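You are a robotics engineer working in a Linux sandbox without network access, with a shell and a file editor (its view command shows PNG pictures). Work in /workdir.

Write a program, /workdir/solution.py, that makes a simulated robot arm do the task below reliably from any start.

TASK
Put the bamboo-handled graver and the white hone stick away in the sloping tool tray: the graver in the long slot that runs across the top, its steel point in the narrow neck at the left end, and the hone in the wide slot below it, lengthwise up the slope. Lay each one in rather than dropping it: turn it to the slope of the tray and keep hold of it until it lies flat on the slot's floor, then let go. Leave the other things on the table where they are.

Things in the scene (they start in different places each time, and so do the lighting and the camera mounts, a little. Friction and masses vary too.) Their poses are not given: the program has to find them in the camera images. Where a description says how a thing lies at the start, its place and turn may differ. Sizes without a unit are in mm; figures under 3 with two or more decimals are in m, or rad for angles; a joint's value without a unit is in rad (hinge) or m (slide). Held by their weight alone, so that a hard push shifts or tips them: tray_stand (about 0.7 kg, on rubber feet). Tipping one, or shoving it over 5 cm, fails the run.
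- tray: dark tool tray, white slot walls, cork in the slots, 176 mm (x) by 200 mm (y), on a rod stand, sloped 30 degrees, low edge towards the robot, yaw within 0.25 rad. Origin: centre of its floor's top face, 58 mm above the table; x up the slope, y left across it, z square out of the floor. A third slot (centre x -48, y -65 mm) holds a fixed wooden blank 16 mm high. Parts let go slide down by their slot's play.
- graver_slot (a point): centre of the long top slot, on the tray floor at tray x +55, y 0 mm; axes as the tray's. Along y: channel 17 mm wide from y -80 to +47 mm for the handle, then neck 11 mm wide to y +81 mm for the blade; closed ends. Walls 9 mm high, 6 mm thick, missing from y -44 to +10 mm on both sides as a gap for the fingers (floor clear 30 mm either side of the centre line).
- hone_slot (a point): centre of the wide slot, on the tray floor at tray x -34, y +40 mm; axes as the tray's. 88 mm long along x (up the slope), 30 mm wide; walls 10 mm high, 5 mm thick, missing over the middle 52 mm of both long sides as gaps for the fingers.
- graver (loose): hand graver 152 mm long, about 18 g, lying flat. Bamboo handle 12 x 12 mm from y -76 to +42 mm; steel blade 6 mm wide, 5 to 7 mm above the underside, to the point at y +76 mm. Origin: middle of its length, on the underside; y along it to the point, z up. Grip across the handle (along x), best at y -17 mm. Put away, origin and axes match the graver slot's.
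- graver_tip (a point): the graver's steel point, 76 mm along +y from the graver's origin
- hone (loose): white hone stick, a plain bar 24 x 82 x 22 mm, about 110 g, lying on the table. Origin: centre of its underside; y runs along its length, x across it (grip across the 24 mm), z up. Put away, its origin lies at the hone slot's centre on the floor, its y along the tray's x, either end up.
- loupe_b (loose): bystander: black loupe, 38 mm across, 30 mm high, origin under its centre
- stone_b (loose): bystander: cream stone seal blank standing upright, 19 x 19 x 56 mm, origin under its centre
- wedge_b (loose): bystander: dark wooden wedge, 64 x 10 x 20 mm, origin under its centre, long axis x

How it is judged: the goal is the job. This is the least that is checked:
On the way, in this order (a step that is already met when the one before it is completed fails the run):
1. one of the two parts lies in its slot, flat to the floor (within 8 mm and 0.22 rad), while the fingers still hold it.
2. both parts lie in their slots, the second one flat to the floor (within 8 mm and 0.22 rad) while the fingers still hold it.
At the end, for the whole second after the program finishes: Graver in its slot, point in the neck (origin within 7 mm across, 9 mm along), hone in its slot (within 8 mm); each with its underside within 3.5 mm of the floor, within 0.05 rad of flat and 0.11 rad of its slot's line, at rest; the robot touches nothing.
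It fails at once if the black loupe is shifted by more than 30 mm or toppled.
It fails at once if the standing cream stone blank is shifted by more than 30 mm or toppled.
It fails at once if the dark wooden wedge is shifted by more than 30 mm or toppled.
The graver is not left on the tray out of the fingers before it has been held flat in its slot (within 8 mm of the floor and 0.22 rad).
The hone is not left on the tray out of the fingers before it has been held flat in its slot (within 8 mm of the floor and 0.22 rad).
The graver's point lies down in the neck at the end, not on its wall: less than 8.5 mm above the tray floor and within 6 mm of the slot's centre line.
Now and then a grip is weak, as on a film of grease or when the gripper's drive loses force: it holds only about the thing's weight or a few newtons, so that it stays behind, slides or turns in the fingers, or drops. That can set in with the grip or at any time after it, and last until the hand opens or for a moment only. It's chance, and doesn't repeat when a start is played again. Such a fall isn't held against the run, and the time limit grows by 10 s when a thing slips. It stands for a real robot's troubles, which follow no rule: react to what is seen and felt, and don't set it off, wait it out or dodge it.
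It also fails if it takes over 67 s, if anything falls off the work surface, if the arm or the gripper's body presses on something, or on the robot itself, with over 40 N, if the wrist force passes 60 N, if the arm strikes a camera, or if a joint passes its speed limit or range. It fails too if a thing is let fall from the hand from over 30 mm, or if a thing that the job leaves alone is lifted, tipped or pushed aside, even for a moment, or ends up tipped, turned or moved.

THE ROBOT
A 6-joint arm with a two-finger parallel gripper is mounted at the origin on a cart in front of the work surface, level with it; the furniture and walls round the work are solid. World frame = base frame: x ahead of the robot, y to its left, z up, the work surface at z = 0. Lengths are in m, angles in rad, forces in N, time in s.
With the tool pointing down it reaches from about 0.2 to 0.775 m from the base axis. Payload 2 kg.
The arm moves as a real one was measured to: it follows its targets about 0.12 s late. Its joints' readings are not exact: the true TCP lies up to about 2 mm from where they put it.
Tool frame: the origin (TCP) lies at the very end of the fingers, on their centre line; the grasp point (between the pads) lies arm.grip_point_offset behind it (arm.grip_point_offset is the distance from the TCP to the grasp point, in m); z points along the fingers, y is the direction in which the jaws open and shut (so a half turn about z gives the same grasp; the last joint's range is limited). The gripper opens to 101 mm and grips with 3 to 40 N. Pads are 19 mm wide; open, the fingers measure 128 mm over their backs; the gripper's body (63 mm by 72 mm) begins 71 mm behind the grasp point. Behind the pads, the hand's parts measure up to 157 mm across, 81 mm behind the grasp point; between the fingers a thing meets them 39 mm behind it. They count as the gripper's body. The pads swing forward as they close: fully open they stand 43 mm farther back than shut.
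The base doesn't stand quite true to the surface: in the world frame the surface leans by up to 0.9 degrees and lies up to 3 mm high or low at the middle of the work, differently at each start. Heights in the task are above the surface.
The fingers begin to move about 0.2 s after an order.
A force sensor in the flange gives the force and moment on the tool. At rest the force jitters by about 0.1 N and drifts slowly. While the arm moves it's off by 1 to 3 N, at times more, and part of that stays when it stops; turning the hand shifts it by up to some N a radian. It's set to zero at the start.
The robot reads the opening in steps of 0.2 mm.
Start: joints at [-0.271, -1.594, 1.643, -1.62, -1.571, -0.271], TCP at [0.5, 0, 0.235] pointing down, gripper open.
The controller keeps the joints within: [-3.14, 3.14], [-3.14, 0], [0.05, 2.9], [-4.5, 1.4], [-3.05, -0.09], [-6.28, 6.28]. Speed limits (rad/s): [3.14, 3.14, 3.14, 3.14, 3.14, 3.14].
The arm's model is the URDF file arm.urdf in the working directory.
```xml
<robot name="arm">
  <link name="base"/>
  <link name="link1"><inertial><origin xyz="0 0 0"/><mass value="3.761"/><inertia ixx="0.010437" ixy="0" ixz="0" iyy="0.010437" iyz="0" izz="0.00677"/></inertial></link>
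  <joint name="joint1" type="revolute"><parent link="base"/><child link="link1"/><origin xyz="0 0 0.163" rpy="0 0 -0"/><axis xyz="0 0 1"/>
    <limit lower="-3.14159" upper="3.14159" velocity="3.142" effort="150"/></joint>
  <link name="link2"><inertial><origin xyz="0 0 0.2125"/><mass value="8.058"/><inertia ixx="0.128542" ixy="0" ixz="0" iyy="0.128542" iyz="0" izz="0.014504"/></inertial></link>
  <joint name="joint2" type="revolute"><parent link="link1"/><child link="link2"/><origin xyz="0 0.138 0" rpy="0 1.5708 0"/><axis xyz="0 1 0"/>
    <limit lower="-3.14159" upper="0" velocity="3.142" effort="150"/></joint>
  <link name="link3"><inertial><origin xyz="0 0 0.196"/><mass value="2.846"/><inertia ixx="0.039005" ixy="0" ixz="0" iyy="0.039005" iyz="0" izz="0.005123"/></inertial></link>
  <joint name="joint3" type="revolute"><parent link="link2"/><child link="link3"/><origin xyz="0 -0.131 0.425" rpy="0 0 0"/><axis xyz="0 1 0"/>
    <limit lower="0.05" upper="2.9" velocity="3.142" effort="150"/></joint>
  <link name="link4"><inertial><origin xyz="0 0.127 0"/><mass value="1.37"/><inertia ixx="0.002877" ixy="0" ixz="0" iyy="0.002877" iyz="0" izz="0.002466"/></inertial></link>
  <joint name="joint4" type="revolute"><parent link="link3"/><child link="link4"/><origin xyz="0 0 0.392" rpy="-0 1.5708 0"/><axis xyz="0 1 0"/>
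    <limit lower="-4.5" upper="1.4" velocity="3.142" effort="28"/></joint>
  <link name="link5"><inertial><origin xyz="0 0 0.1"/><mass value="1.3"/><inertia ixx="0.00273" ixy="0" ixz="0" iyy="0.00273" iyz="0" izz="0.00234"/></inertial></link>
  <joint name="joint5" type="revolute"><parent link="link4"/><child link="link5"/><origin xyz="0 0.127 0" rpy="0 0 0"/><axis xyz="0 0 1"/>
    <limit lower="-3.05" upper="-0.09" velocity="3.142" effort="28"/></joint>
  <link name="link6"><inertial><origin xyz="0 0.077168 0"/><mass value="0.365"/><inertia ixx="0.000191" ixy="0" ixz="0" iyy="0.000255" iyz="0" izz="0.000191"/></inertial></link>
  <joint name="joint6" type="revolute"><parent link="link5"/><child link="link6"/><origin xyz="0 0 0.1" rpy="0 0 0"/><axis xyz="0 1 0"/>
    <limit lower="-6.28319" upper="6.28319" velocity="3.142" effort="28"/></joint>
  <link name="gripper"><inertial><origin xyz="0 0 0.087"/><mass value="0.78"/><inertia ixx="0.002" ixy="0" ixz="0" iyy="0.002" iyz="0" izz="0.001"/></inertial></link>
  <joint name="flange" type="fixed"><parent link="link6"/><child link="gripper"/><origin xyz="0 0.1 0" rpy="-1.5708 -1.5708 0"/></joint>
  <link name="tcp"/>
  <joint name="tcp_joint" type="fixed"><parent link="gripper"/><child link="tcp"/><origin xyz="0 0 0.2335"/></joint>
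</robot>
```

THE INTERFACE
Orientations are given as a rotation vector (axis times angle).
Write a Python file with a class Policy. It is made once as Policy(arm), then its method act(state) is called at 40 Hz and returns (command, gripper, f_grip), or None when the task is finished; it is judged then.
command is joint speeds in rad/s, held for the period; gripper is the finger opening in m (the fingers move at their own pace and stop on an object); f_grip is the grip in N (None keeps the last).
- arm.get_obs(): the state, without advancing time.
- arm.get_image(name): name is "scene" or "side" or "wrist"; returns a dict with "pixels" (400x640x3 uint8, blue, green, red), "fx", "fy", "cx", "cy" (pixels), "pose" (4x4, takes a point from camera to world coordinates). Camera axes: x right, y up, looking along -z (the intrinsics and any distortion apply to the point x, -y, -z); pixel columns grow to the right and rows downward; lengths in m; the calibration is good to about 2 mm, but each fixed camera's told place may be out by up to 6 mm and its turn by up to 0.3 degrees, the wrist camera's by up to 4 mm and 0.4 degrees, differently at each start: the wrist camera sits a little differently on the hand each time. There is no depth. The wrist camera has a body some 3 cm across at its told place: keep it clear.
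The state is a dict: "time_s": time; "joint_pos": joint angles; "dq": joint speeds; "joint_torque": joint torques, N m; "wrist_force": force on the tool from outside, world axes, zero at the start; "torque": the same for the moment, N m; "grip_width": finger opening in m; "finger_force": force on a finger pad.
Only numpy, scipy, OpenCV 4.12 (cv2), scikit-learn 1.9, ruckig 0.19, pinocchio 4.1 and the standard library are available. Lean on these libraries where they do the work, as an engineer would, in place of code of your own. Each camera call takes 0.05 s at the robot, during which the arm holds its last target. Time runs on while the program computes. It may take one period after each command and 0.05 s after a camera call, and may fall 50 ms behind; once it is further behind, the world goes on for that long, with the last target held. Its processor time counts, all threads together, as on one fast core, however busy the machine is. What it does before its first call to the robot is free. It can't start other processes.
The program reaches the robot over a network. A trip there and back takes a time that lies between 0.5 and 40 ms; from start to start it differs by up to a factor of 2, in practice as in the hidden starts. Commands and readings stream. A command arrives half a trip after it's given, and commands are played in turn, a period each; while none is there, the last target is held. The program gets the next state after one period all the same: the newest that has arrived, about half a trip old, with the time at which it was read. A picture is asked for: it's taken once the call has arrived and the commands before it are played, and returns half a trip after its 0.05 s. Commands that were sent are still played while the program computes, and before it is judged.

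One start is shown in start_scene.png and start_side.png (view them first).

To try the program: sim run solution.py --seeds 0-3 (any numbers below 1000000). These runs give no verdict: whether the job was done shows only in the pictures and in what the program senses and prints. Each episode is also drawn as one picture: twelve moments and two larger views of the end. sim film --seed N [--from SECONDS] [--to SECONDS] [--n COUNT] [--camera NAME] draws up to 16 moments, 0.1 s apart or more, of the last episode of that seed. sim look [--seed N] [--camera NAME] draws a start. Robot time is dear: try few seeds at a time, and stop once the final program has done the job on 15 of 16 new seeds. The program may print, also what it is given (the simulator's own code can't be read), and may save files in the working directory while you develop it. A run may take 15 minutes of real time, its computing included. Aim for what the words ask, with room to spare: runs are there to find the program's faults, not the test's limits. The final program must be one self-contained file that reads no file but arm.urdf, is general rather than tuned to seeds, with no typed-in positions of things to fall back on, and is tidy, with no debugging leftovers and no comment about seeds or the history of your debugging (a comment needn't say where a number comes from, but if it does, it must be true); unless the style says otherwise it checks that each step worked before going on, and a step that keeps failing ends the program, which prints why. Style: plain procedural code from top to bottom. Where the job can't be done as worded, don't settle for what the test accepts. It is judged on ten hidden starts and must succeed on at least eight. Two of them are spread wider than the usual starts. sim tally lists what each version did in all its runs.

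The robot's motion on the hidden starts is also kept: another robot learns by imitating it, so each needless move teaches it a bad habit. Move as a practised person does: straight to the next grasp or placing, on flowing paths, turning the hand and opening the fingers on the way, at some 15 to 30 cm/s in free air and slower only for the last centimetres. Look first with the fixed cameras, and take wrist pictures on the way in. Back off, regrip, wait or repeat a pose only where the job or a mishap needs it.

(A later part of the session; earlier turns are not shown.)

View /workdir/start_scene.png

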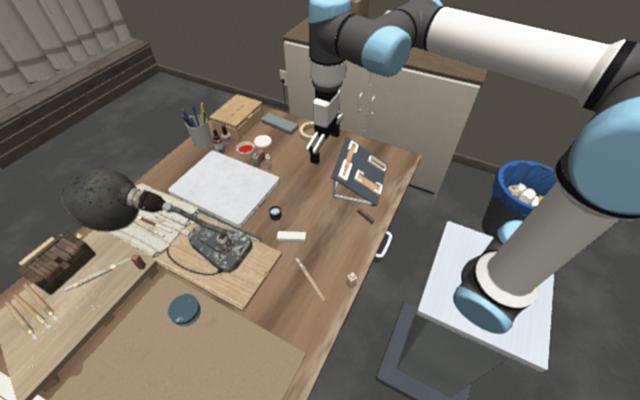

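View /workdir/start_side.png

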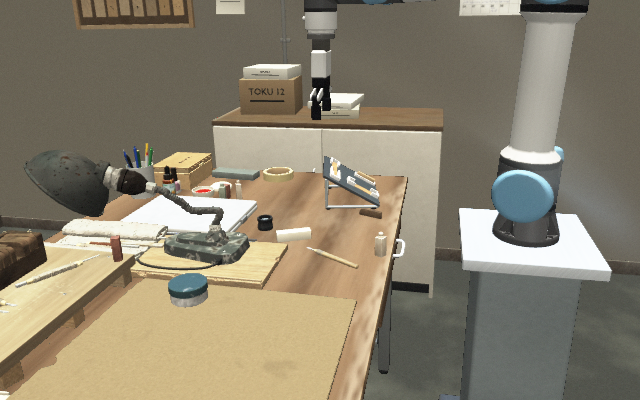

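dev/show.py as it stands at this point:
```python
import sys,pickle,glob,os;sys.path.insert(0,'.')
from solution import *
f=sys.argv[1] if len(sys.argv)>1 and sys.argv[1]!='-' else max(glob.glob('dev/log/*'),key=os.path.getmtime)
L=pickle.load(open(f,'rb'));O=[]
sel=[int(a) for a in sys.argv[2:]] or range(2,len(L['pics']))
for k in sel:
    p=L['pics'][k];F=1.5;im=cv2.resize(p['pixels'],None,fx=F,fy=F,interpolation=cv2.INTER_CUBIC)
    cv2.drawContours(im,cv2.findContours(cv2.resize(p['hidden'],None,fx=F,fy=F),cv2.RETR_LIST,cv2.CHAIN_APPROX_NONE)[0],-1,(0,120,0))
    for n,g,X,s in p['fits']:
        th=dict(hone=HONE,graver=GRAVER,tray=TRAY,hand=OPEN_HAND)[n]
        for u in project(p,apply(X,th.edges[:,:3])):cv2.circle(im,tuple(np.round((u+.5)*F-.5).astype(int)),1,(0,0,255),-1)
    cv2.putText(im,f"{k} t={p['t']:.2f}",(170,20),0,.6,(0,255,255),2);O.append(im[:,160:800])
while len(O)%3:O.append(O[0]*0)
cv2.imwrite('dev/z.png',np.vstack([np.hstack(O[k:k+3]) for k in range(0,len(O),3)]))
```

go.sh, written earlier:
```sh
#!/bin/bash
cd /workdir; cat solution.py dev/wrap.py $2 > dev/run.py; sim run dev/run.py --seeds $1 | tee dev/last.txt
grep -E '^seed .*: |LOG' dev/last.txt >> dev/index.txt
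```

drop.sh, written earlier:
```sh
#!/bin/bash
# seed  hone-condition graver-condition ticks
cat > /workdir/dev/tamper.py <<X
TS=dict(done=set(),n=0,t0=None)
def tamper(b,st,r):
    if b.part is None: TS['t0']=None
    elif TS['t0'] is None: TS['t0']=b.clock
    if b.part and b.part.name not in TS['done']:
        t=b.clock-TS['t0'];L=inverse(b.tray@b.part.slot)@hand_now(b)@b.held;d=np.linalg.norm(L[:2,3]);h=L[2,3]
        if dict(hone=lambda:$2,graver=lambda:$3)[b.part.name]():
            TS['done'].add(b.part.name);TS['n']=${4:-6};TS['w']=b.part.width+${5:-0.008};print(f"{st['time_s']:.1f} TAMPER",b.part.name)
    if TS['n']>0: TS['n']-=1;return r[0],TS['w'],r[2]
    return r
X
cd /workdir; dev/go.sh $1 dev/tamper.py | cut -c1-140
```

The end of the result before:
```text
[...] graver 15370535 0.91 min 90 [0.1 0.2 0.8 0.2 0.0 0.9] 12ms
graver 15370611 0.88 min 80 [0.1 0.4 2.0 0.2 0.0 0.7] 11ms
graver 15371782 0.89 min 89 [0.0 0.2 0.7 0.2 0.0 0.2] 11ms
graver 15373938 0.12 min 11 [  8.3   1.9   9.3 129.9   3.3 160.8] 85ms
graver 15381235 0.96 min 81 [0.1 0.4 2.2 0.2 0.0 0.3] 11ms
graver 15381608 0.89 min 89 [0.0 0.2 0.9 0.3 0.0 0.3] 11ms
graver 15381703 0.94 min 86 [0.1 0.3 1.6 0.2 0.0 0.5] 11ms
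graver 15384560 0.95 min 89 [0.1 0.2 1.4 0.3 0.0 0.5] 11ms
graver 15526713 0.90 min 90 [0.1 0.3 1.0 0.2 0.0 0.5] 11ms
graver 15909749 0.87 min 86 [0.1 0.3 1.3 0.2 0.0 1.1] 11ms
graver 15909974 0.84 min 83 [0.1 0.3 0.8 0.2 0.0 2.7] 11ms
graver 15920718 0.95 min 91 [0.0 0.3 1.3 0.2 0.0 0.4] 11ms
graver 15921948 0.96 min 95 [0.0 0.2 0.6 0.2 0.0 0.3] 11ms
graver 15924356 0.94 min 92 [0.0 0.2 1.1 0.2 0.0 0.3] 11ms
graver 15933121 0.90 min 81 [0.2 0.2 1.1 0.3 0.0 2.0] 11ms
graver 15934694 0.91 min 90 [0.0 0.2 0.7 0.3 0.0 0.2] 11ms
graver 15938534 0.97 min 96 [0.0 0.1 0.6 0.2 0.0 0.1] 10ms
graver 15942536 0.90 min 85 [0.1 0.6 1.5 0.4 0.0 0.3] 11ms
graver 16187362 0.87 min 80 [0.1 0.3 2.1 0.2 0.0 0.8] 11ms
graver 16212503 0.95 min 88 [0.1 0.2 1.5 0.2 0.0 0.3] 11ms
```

```bash
cd /workdir && python dev/replay.py hone; python dev/replay.py graver
```

```text
15370535 lying 0.99 [-0.0  0.4] | 0.99 [ 0.1 -0.4  0.9] | 0.99 [ 0.2 -0.2  1.9] | 0.95 [-2.3  2.2 25.5] seat [-0.4 -1.2  0.4] out 0.96 [-0.6 -3.4  0.4]
15370611 lying 0.99 [-0.5  0.5] | 1.00 [-0.2  0.7  6.7] | 1.00 [ 0.1 -0.1  2.5] | 0.95 [-1.6  1.7 19.6] seat [-0.3 -1.0  0.2] out 0.92 [-0.5 -3.6  0.4]
15371782 lying 0.99 [-0.2  0.5] | 0.99 [-0.0 -0.4  3.2] | 1.00 [ 0.3 -0.4  4.6] | 0.94 [-1.9  1.6 25.0] seat [-0.2 -1.1  0.6] out 0.90 [-0.3 -3.4  0.6]
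15373938 lying 0.99 [-0.6  0.8] | 0.99 [0.1 0.5 2.5] | 0.98 [-0.0 -0.0  4.9] | 0.96 [-0.9  1.0  9.0] seat [-0.0  0.1  0.5] out 0.88 [-0.4 -3.1  0.8]
15381235 lying 0.99 [-0.1  0.3] | 0.99 [ 0.1 -0.2 -3.1] | 1.00 [-0.0 -0.0 -0.0] | 0.94 [-2.2  2.2 23.3] seat [-0.4 -1.3  0.7] out 0.93 [-0.6 -3.8  0.6]
15381608 lying 0.97 [-0.8  1.3] | 1.00 [-0.4  2.3 16.5] | 1.00 [ 0.1 -0.0  2.7] | 0.92 [-1.0  0.8 10.6] seat [-0.2 -0.1  0.8] out 0.95 [ 0.4 -3.4  0.8]
15381703 lying 0.96 [-0.2  1.4] | 0.99 [-0.1 -0.1  6.3] | 0.96 [ 0.4 -0.4  0.7] | 0.95 [-2.6  2.8 31.1] seat [-0.5 -1.6  0.7] out 0.95 [-0.6 -3.8  0.8]
15384560 lying 0.99 [-0.4  1.2] | 0.96 [-0.2  0.5  8.6] | 0.91 [ 0.2 -0.3  1.9] | 0.94 [-1.8  1.8 20.7] seat [-0.2 -0.9  0.7] out 0.93 [-0.5 -3.9  0.8]
15909749 lying 1.00 [-0.0  0.4] | 1.00 [ 0.5 -0.4 -1.9] | 1.00 [ 0.1 -0.2  4.7] | 0.95 [-1.4  1.8 17.1] seat [ 0.2 -0.7  0.4] out 0.88 [-0.0 -3.7  0.6]
15909974 lying 1.00 [-0.1  0.1] | 0.98 [ 0.3 -0.5 -0.9] | 0.99 [ 0.1 -0.2  1.5] | 0.97 [-1.9  1.8 21.1] seat [-0.3 -1.0  0.0] out 0.96 [-0.5 -3.4  0.2]
15920718 lying 1.00 [-0.1  0.1] | 0.98 [ 0.0 -0.2  1.6] | 1.00 [ 0.4 -0.6  0.1] | 0.98 [-2.5  2.4 23.4] seat [-0.3 -1.1  0.6] out 0.87 [-0.5 -3.3  0.6]
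15921784 lying 1.00 [0.6 0.2] | 0.99 [0.1 0.0 1.8] | 0.99 [-0.1  0.0  0.6] | 0.80 [ 0.5 -0.4 -1.5] seat [0.5 0.8 2.0] out 0.81 [ 0.6 -4.2  2.1]
15921948 lying 1.00 [-0.1 -0.0] | 1.00 [ 0.5 -0.7 -0.3] | 0.99 [ 0.1 -0.2  3.2] | 0.88 [-1.8  1.9 20.0] seat [ 0.2 -0.7  0.1] out 0.96 [ 0.3 -3.3  0.2]
15933121 lying 1.00 [-0.2  0.5] | 1.00 [-0.1  0.4  6.1] | 0.91 [-0.2 -2.3 -3.5] | 0.91 [-2.3  2.0 19.8] seat [-0.1 -1.2  1.1] out 0.88 [-0.2 -3.2  1.0]
15934694 lying 0.96 [0.1 1.6] | 0.99 [-0.3 -0.7  0.4] | 1.00 [ 0.3 -0.4  0.0] | 0.91 [-3.4  3.2 33.3] seat [-1.1 -2.4  1.4] out 0.66 [-1.0 -4.4  1.5]
15938534 lying 1.00 [-1.8  0.5] | 0.91 [0.2 0.8 0.4] | 1.00 [-1.5  1.5  8.5] | 0.94 [-1.9  2.1 20.6] seat [-0.1 -0.7  0.2] out 0.93 [-0.4 -3.6  0.3]
16187362 lying 0.99 [-5.0  0.5] | 0.98 [  1.2  -3.0 -60.5] | 0.95 [ -0.6  -0.1 -23.7] | 0.96 [-0.9  1.3 -6.6] seat [-0.3 -0.7 -1.4] out 0.93 [-0.7 -4.3 -1.1]
16212503 lying 0.99 [-0.1  1.0] | 0.96 [ 0.1 -0.2  5.5] | 0.90 [ 0.3 -0.2  1.9] | 0.57 [ 0.6 -1.6  7.8] seat [-0.2 -1.3  9.4] out 0.50 [-0.5  2.9  9.4]
15370535 lying 0.91 [0.1 0.2] | 0.90 [ 0.3  0.4 11.4] | 0.86 [ 0.4  0.0 20.8] | 0.87 [-0.2 -0.3 -4.4] seat [ 0.2 -0.1  1.0] out 0.80 [-2.7 -0.2  0.9]
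15370611 lying 0.88 [0.2 1.2] | 0.86 [0.5 0.1 8.7] | 0.88 [-0.1 -0.3 -0.5] | 0.90 [ -0.4   1.4 -35.7] seat [ 0.1 -0.1  0.5] out 0.71 [-3.2 -0.4  0.7]
15371782 lying 0.89 [-0.0  0.4] | 0.93 [ 0.3 -0.4 -1.7] | 0.88 [-0.0 -0.2 -0.1] | 0.93 [ -0.4   1.1 -30.0] seat [ 0.1 -0.1  1.2] out 0.77 [-2.9 -0.3  1.2]
15381235 lying 0.96 [0.1 1.0] | 0.92 [-0.1 -1.4  4.4] | 0.89 [-0.1  0.2 -2.3] | 0.92 [-0.1 -0.1 -1.6] seat [ 0.2 -0.1  0.5] out 0.76 [-3.0 -0.3  0.6]
15381608 lying 0.89 [0.1 0.6] | 0.90 [ -0.1   1.4 -28.9] | 0.85 [0.2 0.7 7.6] | 0.92 [ -0.3   1.4 -38.2] seat [ 0.1 -0.1  0.4] out 0.87 [-2.9 -0.0  0.6]
15381703 lying 0.94 [-0.1  0.9] | 0.94 [ 0.0 -0.9  3.1] | 0.87 [ 0.2 -0.1 13.6] | 0.91 [ -0.2   0.1 -14.0] seat [ 0.1 -0.1  0.7] out 0.75 [-3.0 -0.2  0.9]
15384560 lying 0.95 [-0.0  0.5] | 0.95 [-0.2 -0.1  6.1] | 0.88 [-0.0 -0.3  5.8] | 0.90 [-0.1  0.4 -9.8] seat [ 0.2 -0.2  0.2] out 0.69 [-3.1 -0.1  0.4]
15909749 lying 0.87 [0.0 0.7] | 0.91 [0.1 0.9 1.9] | 0.88 [0.2 0.4 6.3] | 0.89 [ 0.1 -0.3 10.5] seat [ 0.1 -0.0  1.8] out 0.81 [-3.3 -0.1  1.6]
15909974 lying 0.84 [0.1 0.2] | 0.91 [ 0.1 -0.2  4.9] | 0.91 [-0.0 -0.1  4.6] | 0.90 [-0.2 -0.0 -9.9] seat [ 0.1 -0.0  1.1] out 0.72 [-2.4  0.1  1.0]
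15920718 lying 0.95 [-0.0  0.4] | 0.93 [-0.0 -1.1 -5.6] | 0.86 [-0.0 -0.6 12.5] | 0.91 [-0.2 -0.5 -0.2] seat [ 0.1 -0.0  1.1] out 0.80 [-2.9 -0.3  1.2]
15921948 lying 0.96 [ 0.1 -0.1] | 0.89 [-0.2 -0.1  4.8] | 0.84 [ 0.2  0.2 11.0] | 0.90 [ -0.3   1.8 -39.0] seat [ 0.1 -0.1  0.0] out 0.80 [-2.9  0.1  0.2]
15924356 lying 0.94 [-0.0  0.3] | 0.96 [ 0.1 -0.1  1.1] | 0.89 [-0.2 -0.3  1.1] | 0.93 [ -0.3   1.1 -39.0] seat [ 0.2 -0.1  0.8] out 0.82 [-2.9  0.0  1.0]
15933121 lying 0.90 [0.0 0.9] | 0.90 [ 0.3 -0.2 -3.5] | 0.85 [-0.3 -0.5 -6.0] | 0.86 [ -0.4   1.2 -40.9] seat [ 0.1 -0.1  0.5] out 0.77 [-2.5 -0.1  0.6]
15934694 lying 0.91 [0.0 0.2] | 0.97 [ 0.4 -0.1  3.4] | 0.88 [ 0.3  0.2 14.6] | 0.91 [ -0.3  -0.2 -12.1] seat [ 0.2 -0.1  1.3] out 0.73 [-3.5 -0.6  1.4]
15938534 lying 0.97 [0.0 0.6] | 0.96 [ 0.2 -0.3  5.5] | 0.85 [0.2 1.2 1.3] | 0.91 [-0.2  1.8 -2.9] seat [ 0.3 -0.2 -0.8] out 0.71 [-3.0 -0.6 -0.7]
15942536 lying 0.90 [0.2 0.8] | 0.94 [-0.2 -0.6 -5.0] | 0.88 [0.5 0.5 2.6] | 0.89 [ -1.1  -0.3 -15.9] seat [ 0.2 -0.1  1.6] out 0.81 [-3.0 -0.4  1.5]
16187362 lying 0.87 [0.0 1.2] | 0.89 [ 0.3 -0.7  2.1] | 0.85 [ 0.2 -1.9  3.3] | 0.90 [ -0.7   0.0 -30.5] seat [ 0.2 -0.1  1.9] out 0.78 [-2.8 -0.5  1.7]
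16212503 lying 0.95 [0.0 0.5] | 0.96 [-0.2 -0.5  5.5] | 0.93 [ 0.6 -3.1  6.3] | 0.85 [ -0.6  -1.5 -10.4] seat [ 0.2 -0.1  3.3] out 0.70 [-3.1 -0.5  3.1]
```

```bash
cd /workdir && cat > dev/tamper2.py <<'X'
_cg=check_grip;CN={}
def check_grip(bot,p):
    _cg(bot,p);n=CN[bot.part.name]=CN.get(bot.part.name,0)+1
    if (bot.part.name,n) in (('hone',2),('graver',1)): raise Mishap('forced')
X
dev/go.sh 11 dev/tamper2.py | cut -c1-170; dev/drop.sh 2 't>0.0' 't>0.9' 12
```

```text
seed 11: ran (31.14 s, 0.76 s of it while the program computed)
  peaks (forces smoothed over 0.04 s; joint_speed as a share of its limit): {'wrist_N': 12.37, 'joint_speed': 0.48}
  printed:
    0.0 find_on_table hone 0.94 [] 0
    0.0 find_on_table graver 1.00 [] 0
    0.0 choose_grip hone tcp [-0.  0.  4.] lean 0.00 [] 0
    2.3 see_lying hone 0.99 [ -0.1   4.6  -0.   -0.   -0.  -17.1] [0.0, 0.99, 0.99] 6
    4.0 see_held True [-0.5  0.9  0.1] [0.99, 0.99] 2
    5.8 see_held True [-0.5  0.9  0.1] [1.0, 1.0] 2
    Mishap with the hone: forced.
    10.7 see_lying hone 0.99 [ 0.1 -0.   0.6  0.   0.   1.1] [0.0, 0.99, 0.99] 6
    10.7 choose_grip hone tcp [-0.  0.  4.] lean 0.00 [] 0
    11.4 see_lying hone 1.00 [-0.  -0.3 -0.2 -0.  -0.  -0.4] [0.0, 1.0, 1.0] 6
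    13.2 see_held True [-0.2  0.7  0. ] [1.0, 1.0] 2
    15.0 see_held True [-0.3  0.7  0.1] [0.99, 0.99] 2
    15.0 see_tray [ 495.6 -208.3   55.7] [0.94] 1
    16.2 see_held True [-0.3  0.7  0.1] [0.88] 1
    16.2 in_slot True [-0.   0.   1.2] [0.88] [] 0
    17.0 in_slot True [-0.1 -3.3  1.4] [0.5, 0.8] [] 0
    17.0 choose_grip graver tcp [  0.  -29.    2.8] lean -0.00 [] 0
    19.0 see_lying graver 0.86 [ 0.8 -2.   1.  -0.2  0.  17.1] [0.86, 0.86, 0.86] 3
    20.8 see_held True [12.1 -0.1  0. ] [0.86, 0.85] 2
    Mishap with the graver: forced.
    23.5 see_lying graver 0.88 [ 0.8 -0.2  1.3 -0.2  0.  13.8] [0.88, 0.87, 0.88] 3
    23.5 choose_grip graver tcp [  0.  -29.    2.8] lean -0.00 [] 0
    24.2 see_lying graver 0.86 [ 0.1  0.2  0.1  0.  -0.   1.5] [0.85, 0.86, 0.86] 3
    26.0 see_held True [12.1 -0.5  0.1] [0.87, 0.87] 2
    27.5 see_held True [12.3  0.2  0.1] [0.87, 0.87] 2
    27.5 see_tray [ 496.5 -208.6   56. ] [0.94] 1
    28.6 see_held True [12.3  0.2  0.1] [0.91] 1
    28.6 in_slot True [ 0.1 -0.1  1.7] [0.91] [] 0
    29.5 in_slot True [-3.3 -0.4  1.9] [0.54, 0.85] [] 0
    LOG dev/log/16431911.pkl
seed 11 drawn, picture: /workdir/pics/film_51_11.png
1 run
seed 2: ran (33.16 s, 1.62 s of it while the program computed)
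  peaks (forces smoothed over 0.04 s; joint_speed as a share of its limit): {'wrist_N': 12.67, 'joint_speed': 0.59}
  printed:
    0.0 find_on_table hone 0.92 [] 0
    0.0 find_on_table graver 0.99 [] 0
    0.0 choose_grip hone tcp [-0.  0.  4.] lean 0.00 [] 0
    1.9 see_lying hone 1.00 [ -2.    0.7   0.7   0.1  -0.  -25.5] [0.0, 0.99, 0.99] 6
    3.1 TAMPER hone
    3.6 see_held False [-8.9 -9.6  6.3] [0.0, 0.07, 0.11] 21
    Mishap with the hone: it cannot be made out between the fingers.
    4.7 see_lying hone 0.99 [ 3.9 -0.1  0.5  0.1  0.  -6.6] [0.0, 0.99, 0.99] 6
    4.7 choose_grip hone tcp [-0.  0.  4.] lean 0.00 [] 0
    5.5 see_lying hone 1.00 [ 0.1 -0.  -0.1  0.   0.  -0.3] [0.0, 0.98, 0.98] 6
    7.2 see_held True [ 0.3 -0.7 -0. ] [0.99, 0.99] 2
    8.2 see_held True [ 0.3 -0.8 -0. ] [0.97, 0.97] 2
    8.2 see_tray [ 483.3 -165.6   55.1] [0.94] 1
    9.4 see_held True [ 0.3 -0.8 -0. ] [0.91] 1
    9.4 in_slot True [-0.   0.   0.5] [0.91] [] 0
    10.3 in_slot True [-0.5 -3.   0.7] [0.5, 0.83] [] 0
    10.3 choose_grip graver tcp [  0.  -17.    2.8] lean -0.00 [] 0
    12.2 see_lying graver 0.87 [ 0.  -3.6  0.7 -0.1 -0.   9.7] [0.86, 0.87, 0.86] 3
    13.9 see_held True [0.1 0.6 0. ] [0.92, 0.92] 2
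    14.4 TAMPER graver
    Mishap with the graver: it slipped out of the fingers.
    15.4 see_lying graver 0.17 [ 14.3 -16.8   0.    0.    0.   46.9] [0.0, 0.17, 0.17] 9
    15.4 find_on_table graver 0.84 [] 0
    17.5 find_on_table graver 0.90 [] 0
    17.5 choose_grip graver tcp [ 0.  -5.1  4.3] lean -0.15 [] 0
    19.1 see_lying graver 0.62 [ 0.4  0.4  0.6 -0.1 -0.  17.2] [0.6, 0.62, 0.61] 3
    20.8 see_held False [-11.1   0.6 149.9] [0.42, 0.25, 0.26] 22
    Mishap with the graver: it cannot be made out between the fingers.
    24.5 see_lying graver 0.71 [ 0.8 -0.5  1.2 -0.3  0.  11.2] [0.3, 0.71, 0.71] 3
    24.5 choose_grip graver tcp [  0.  -17.    2.8] lean -0.00 [] 0
    25.3 see_lying graver 0.74 [-0.2  0.  -0.1  0.  -0.   4. ] [0.74, 0.72, 0.74] 3
    26.9 see_held True [ 0.2 -0.2  0.1] [0.49, 0.4, 0.43] 22
    29.4 see_held True [0.3 0.6 0.1] [0.61, 0.39, 0.5] 22
    29.4 see_tray [ 484.1 -165.4   55.4] [0.96] 1
    30.6 see_held True [0.3 0.6 0.1] [0.59] 1
    30.6 in_slot True [ 0.1 -0.   1.2] [0.59] [] 0
    31.5 in_slot True [-3.6 -0.1  1.3] [0.67, 0.75] [] 0
    LOG dev/log/16462705.pkl
seed 2 drawn, picture: /workdir/pics/film_52_2.png
1 run
```

View /workdir/pics/film_52_2.png

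```bash
cd /workdir && python - <<'X'
import pickle
L=pickle.load(open('dev/log/16462705.pkl','rb'))
for k,p in enumerate(L['pics']):print(k,round(p['t'],2),p['part'],len(p['fits']),end='; ')
X
python dev/show.py dev/log/16462705.pkl 20 21 25 26 27 28
```

View /workdir/dev/z.png

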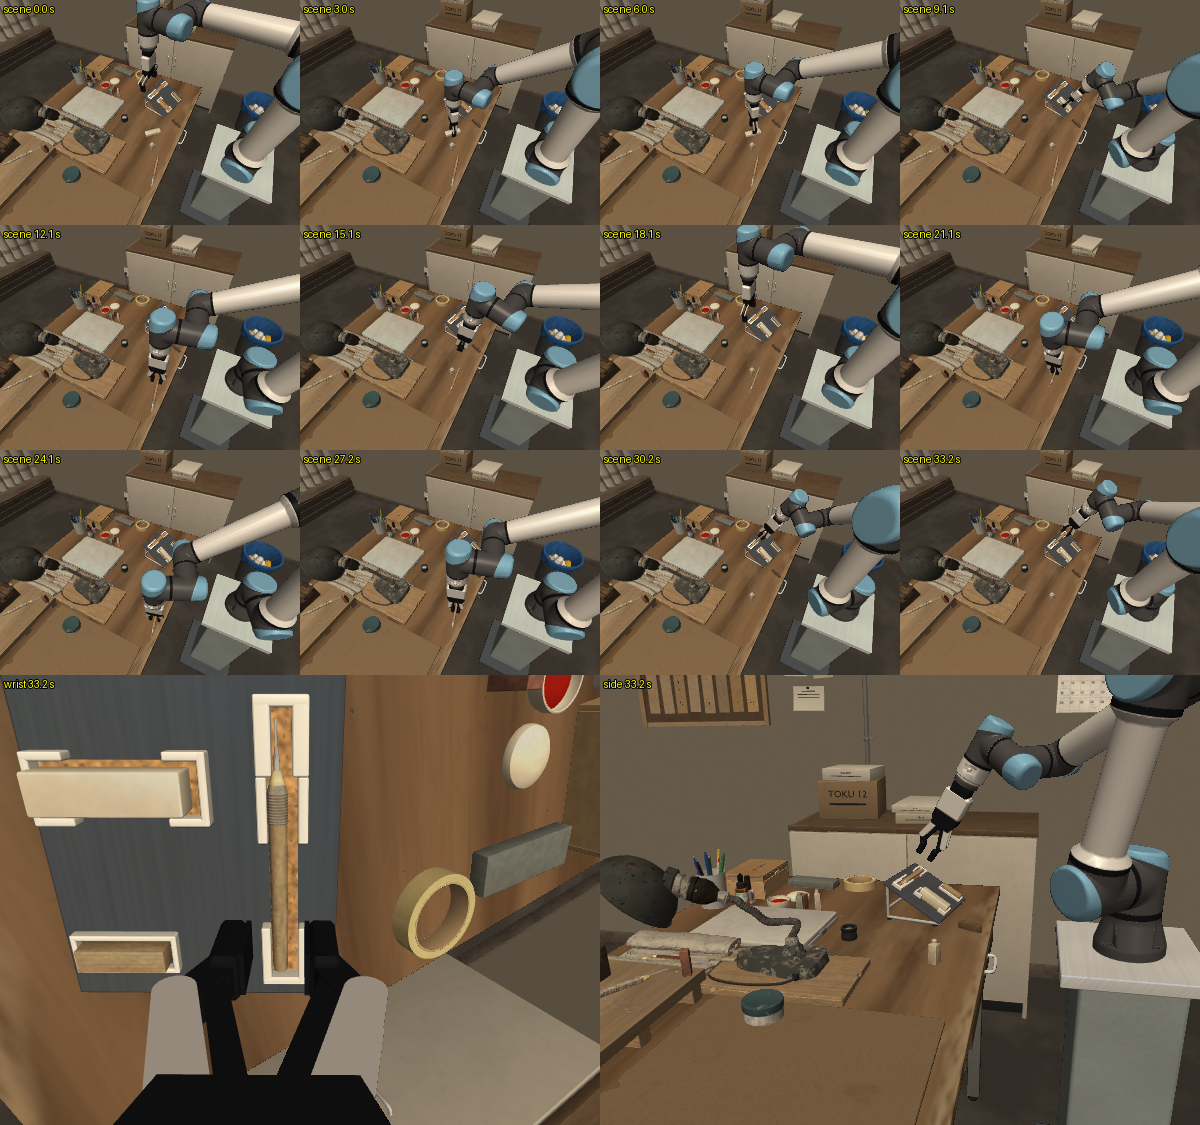

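```text
0 0.0 None 0; 1 0.0 None 0; 2 0.0 None 2; 3 1.87 None 6; 4 3.58 hone 21; 5 4.74 None 0; 6 4.74 None 0; 7 4.74 None 6; 8 5.51 None 6; 9 7.21 hone 2; 10 8.22 hone 3; 11 9.44 hone 1; 12 10.29 None 2; 13 12.25 None 3; 14 13.93 graver 2; 15 15.36 None 0; 16 15.36 None 0; 17 15.36 None 9; 18 17.46 None 0; 19 17.46 None 0; 20 17.46 None 0; 21 19.12 None 3; 22 20.8 graver 22; 23 24.5 None 0; 24 24.5 None 0; 25 24.5 None 3; 26 25.26 None 3; 27 26.93 graver 22; 28 29.44 graver 23; 29 30.65 graver 1; 30 31.51 None 2;
```

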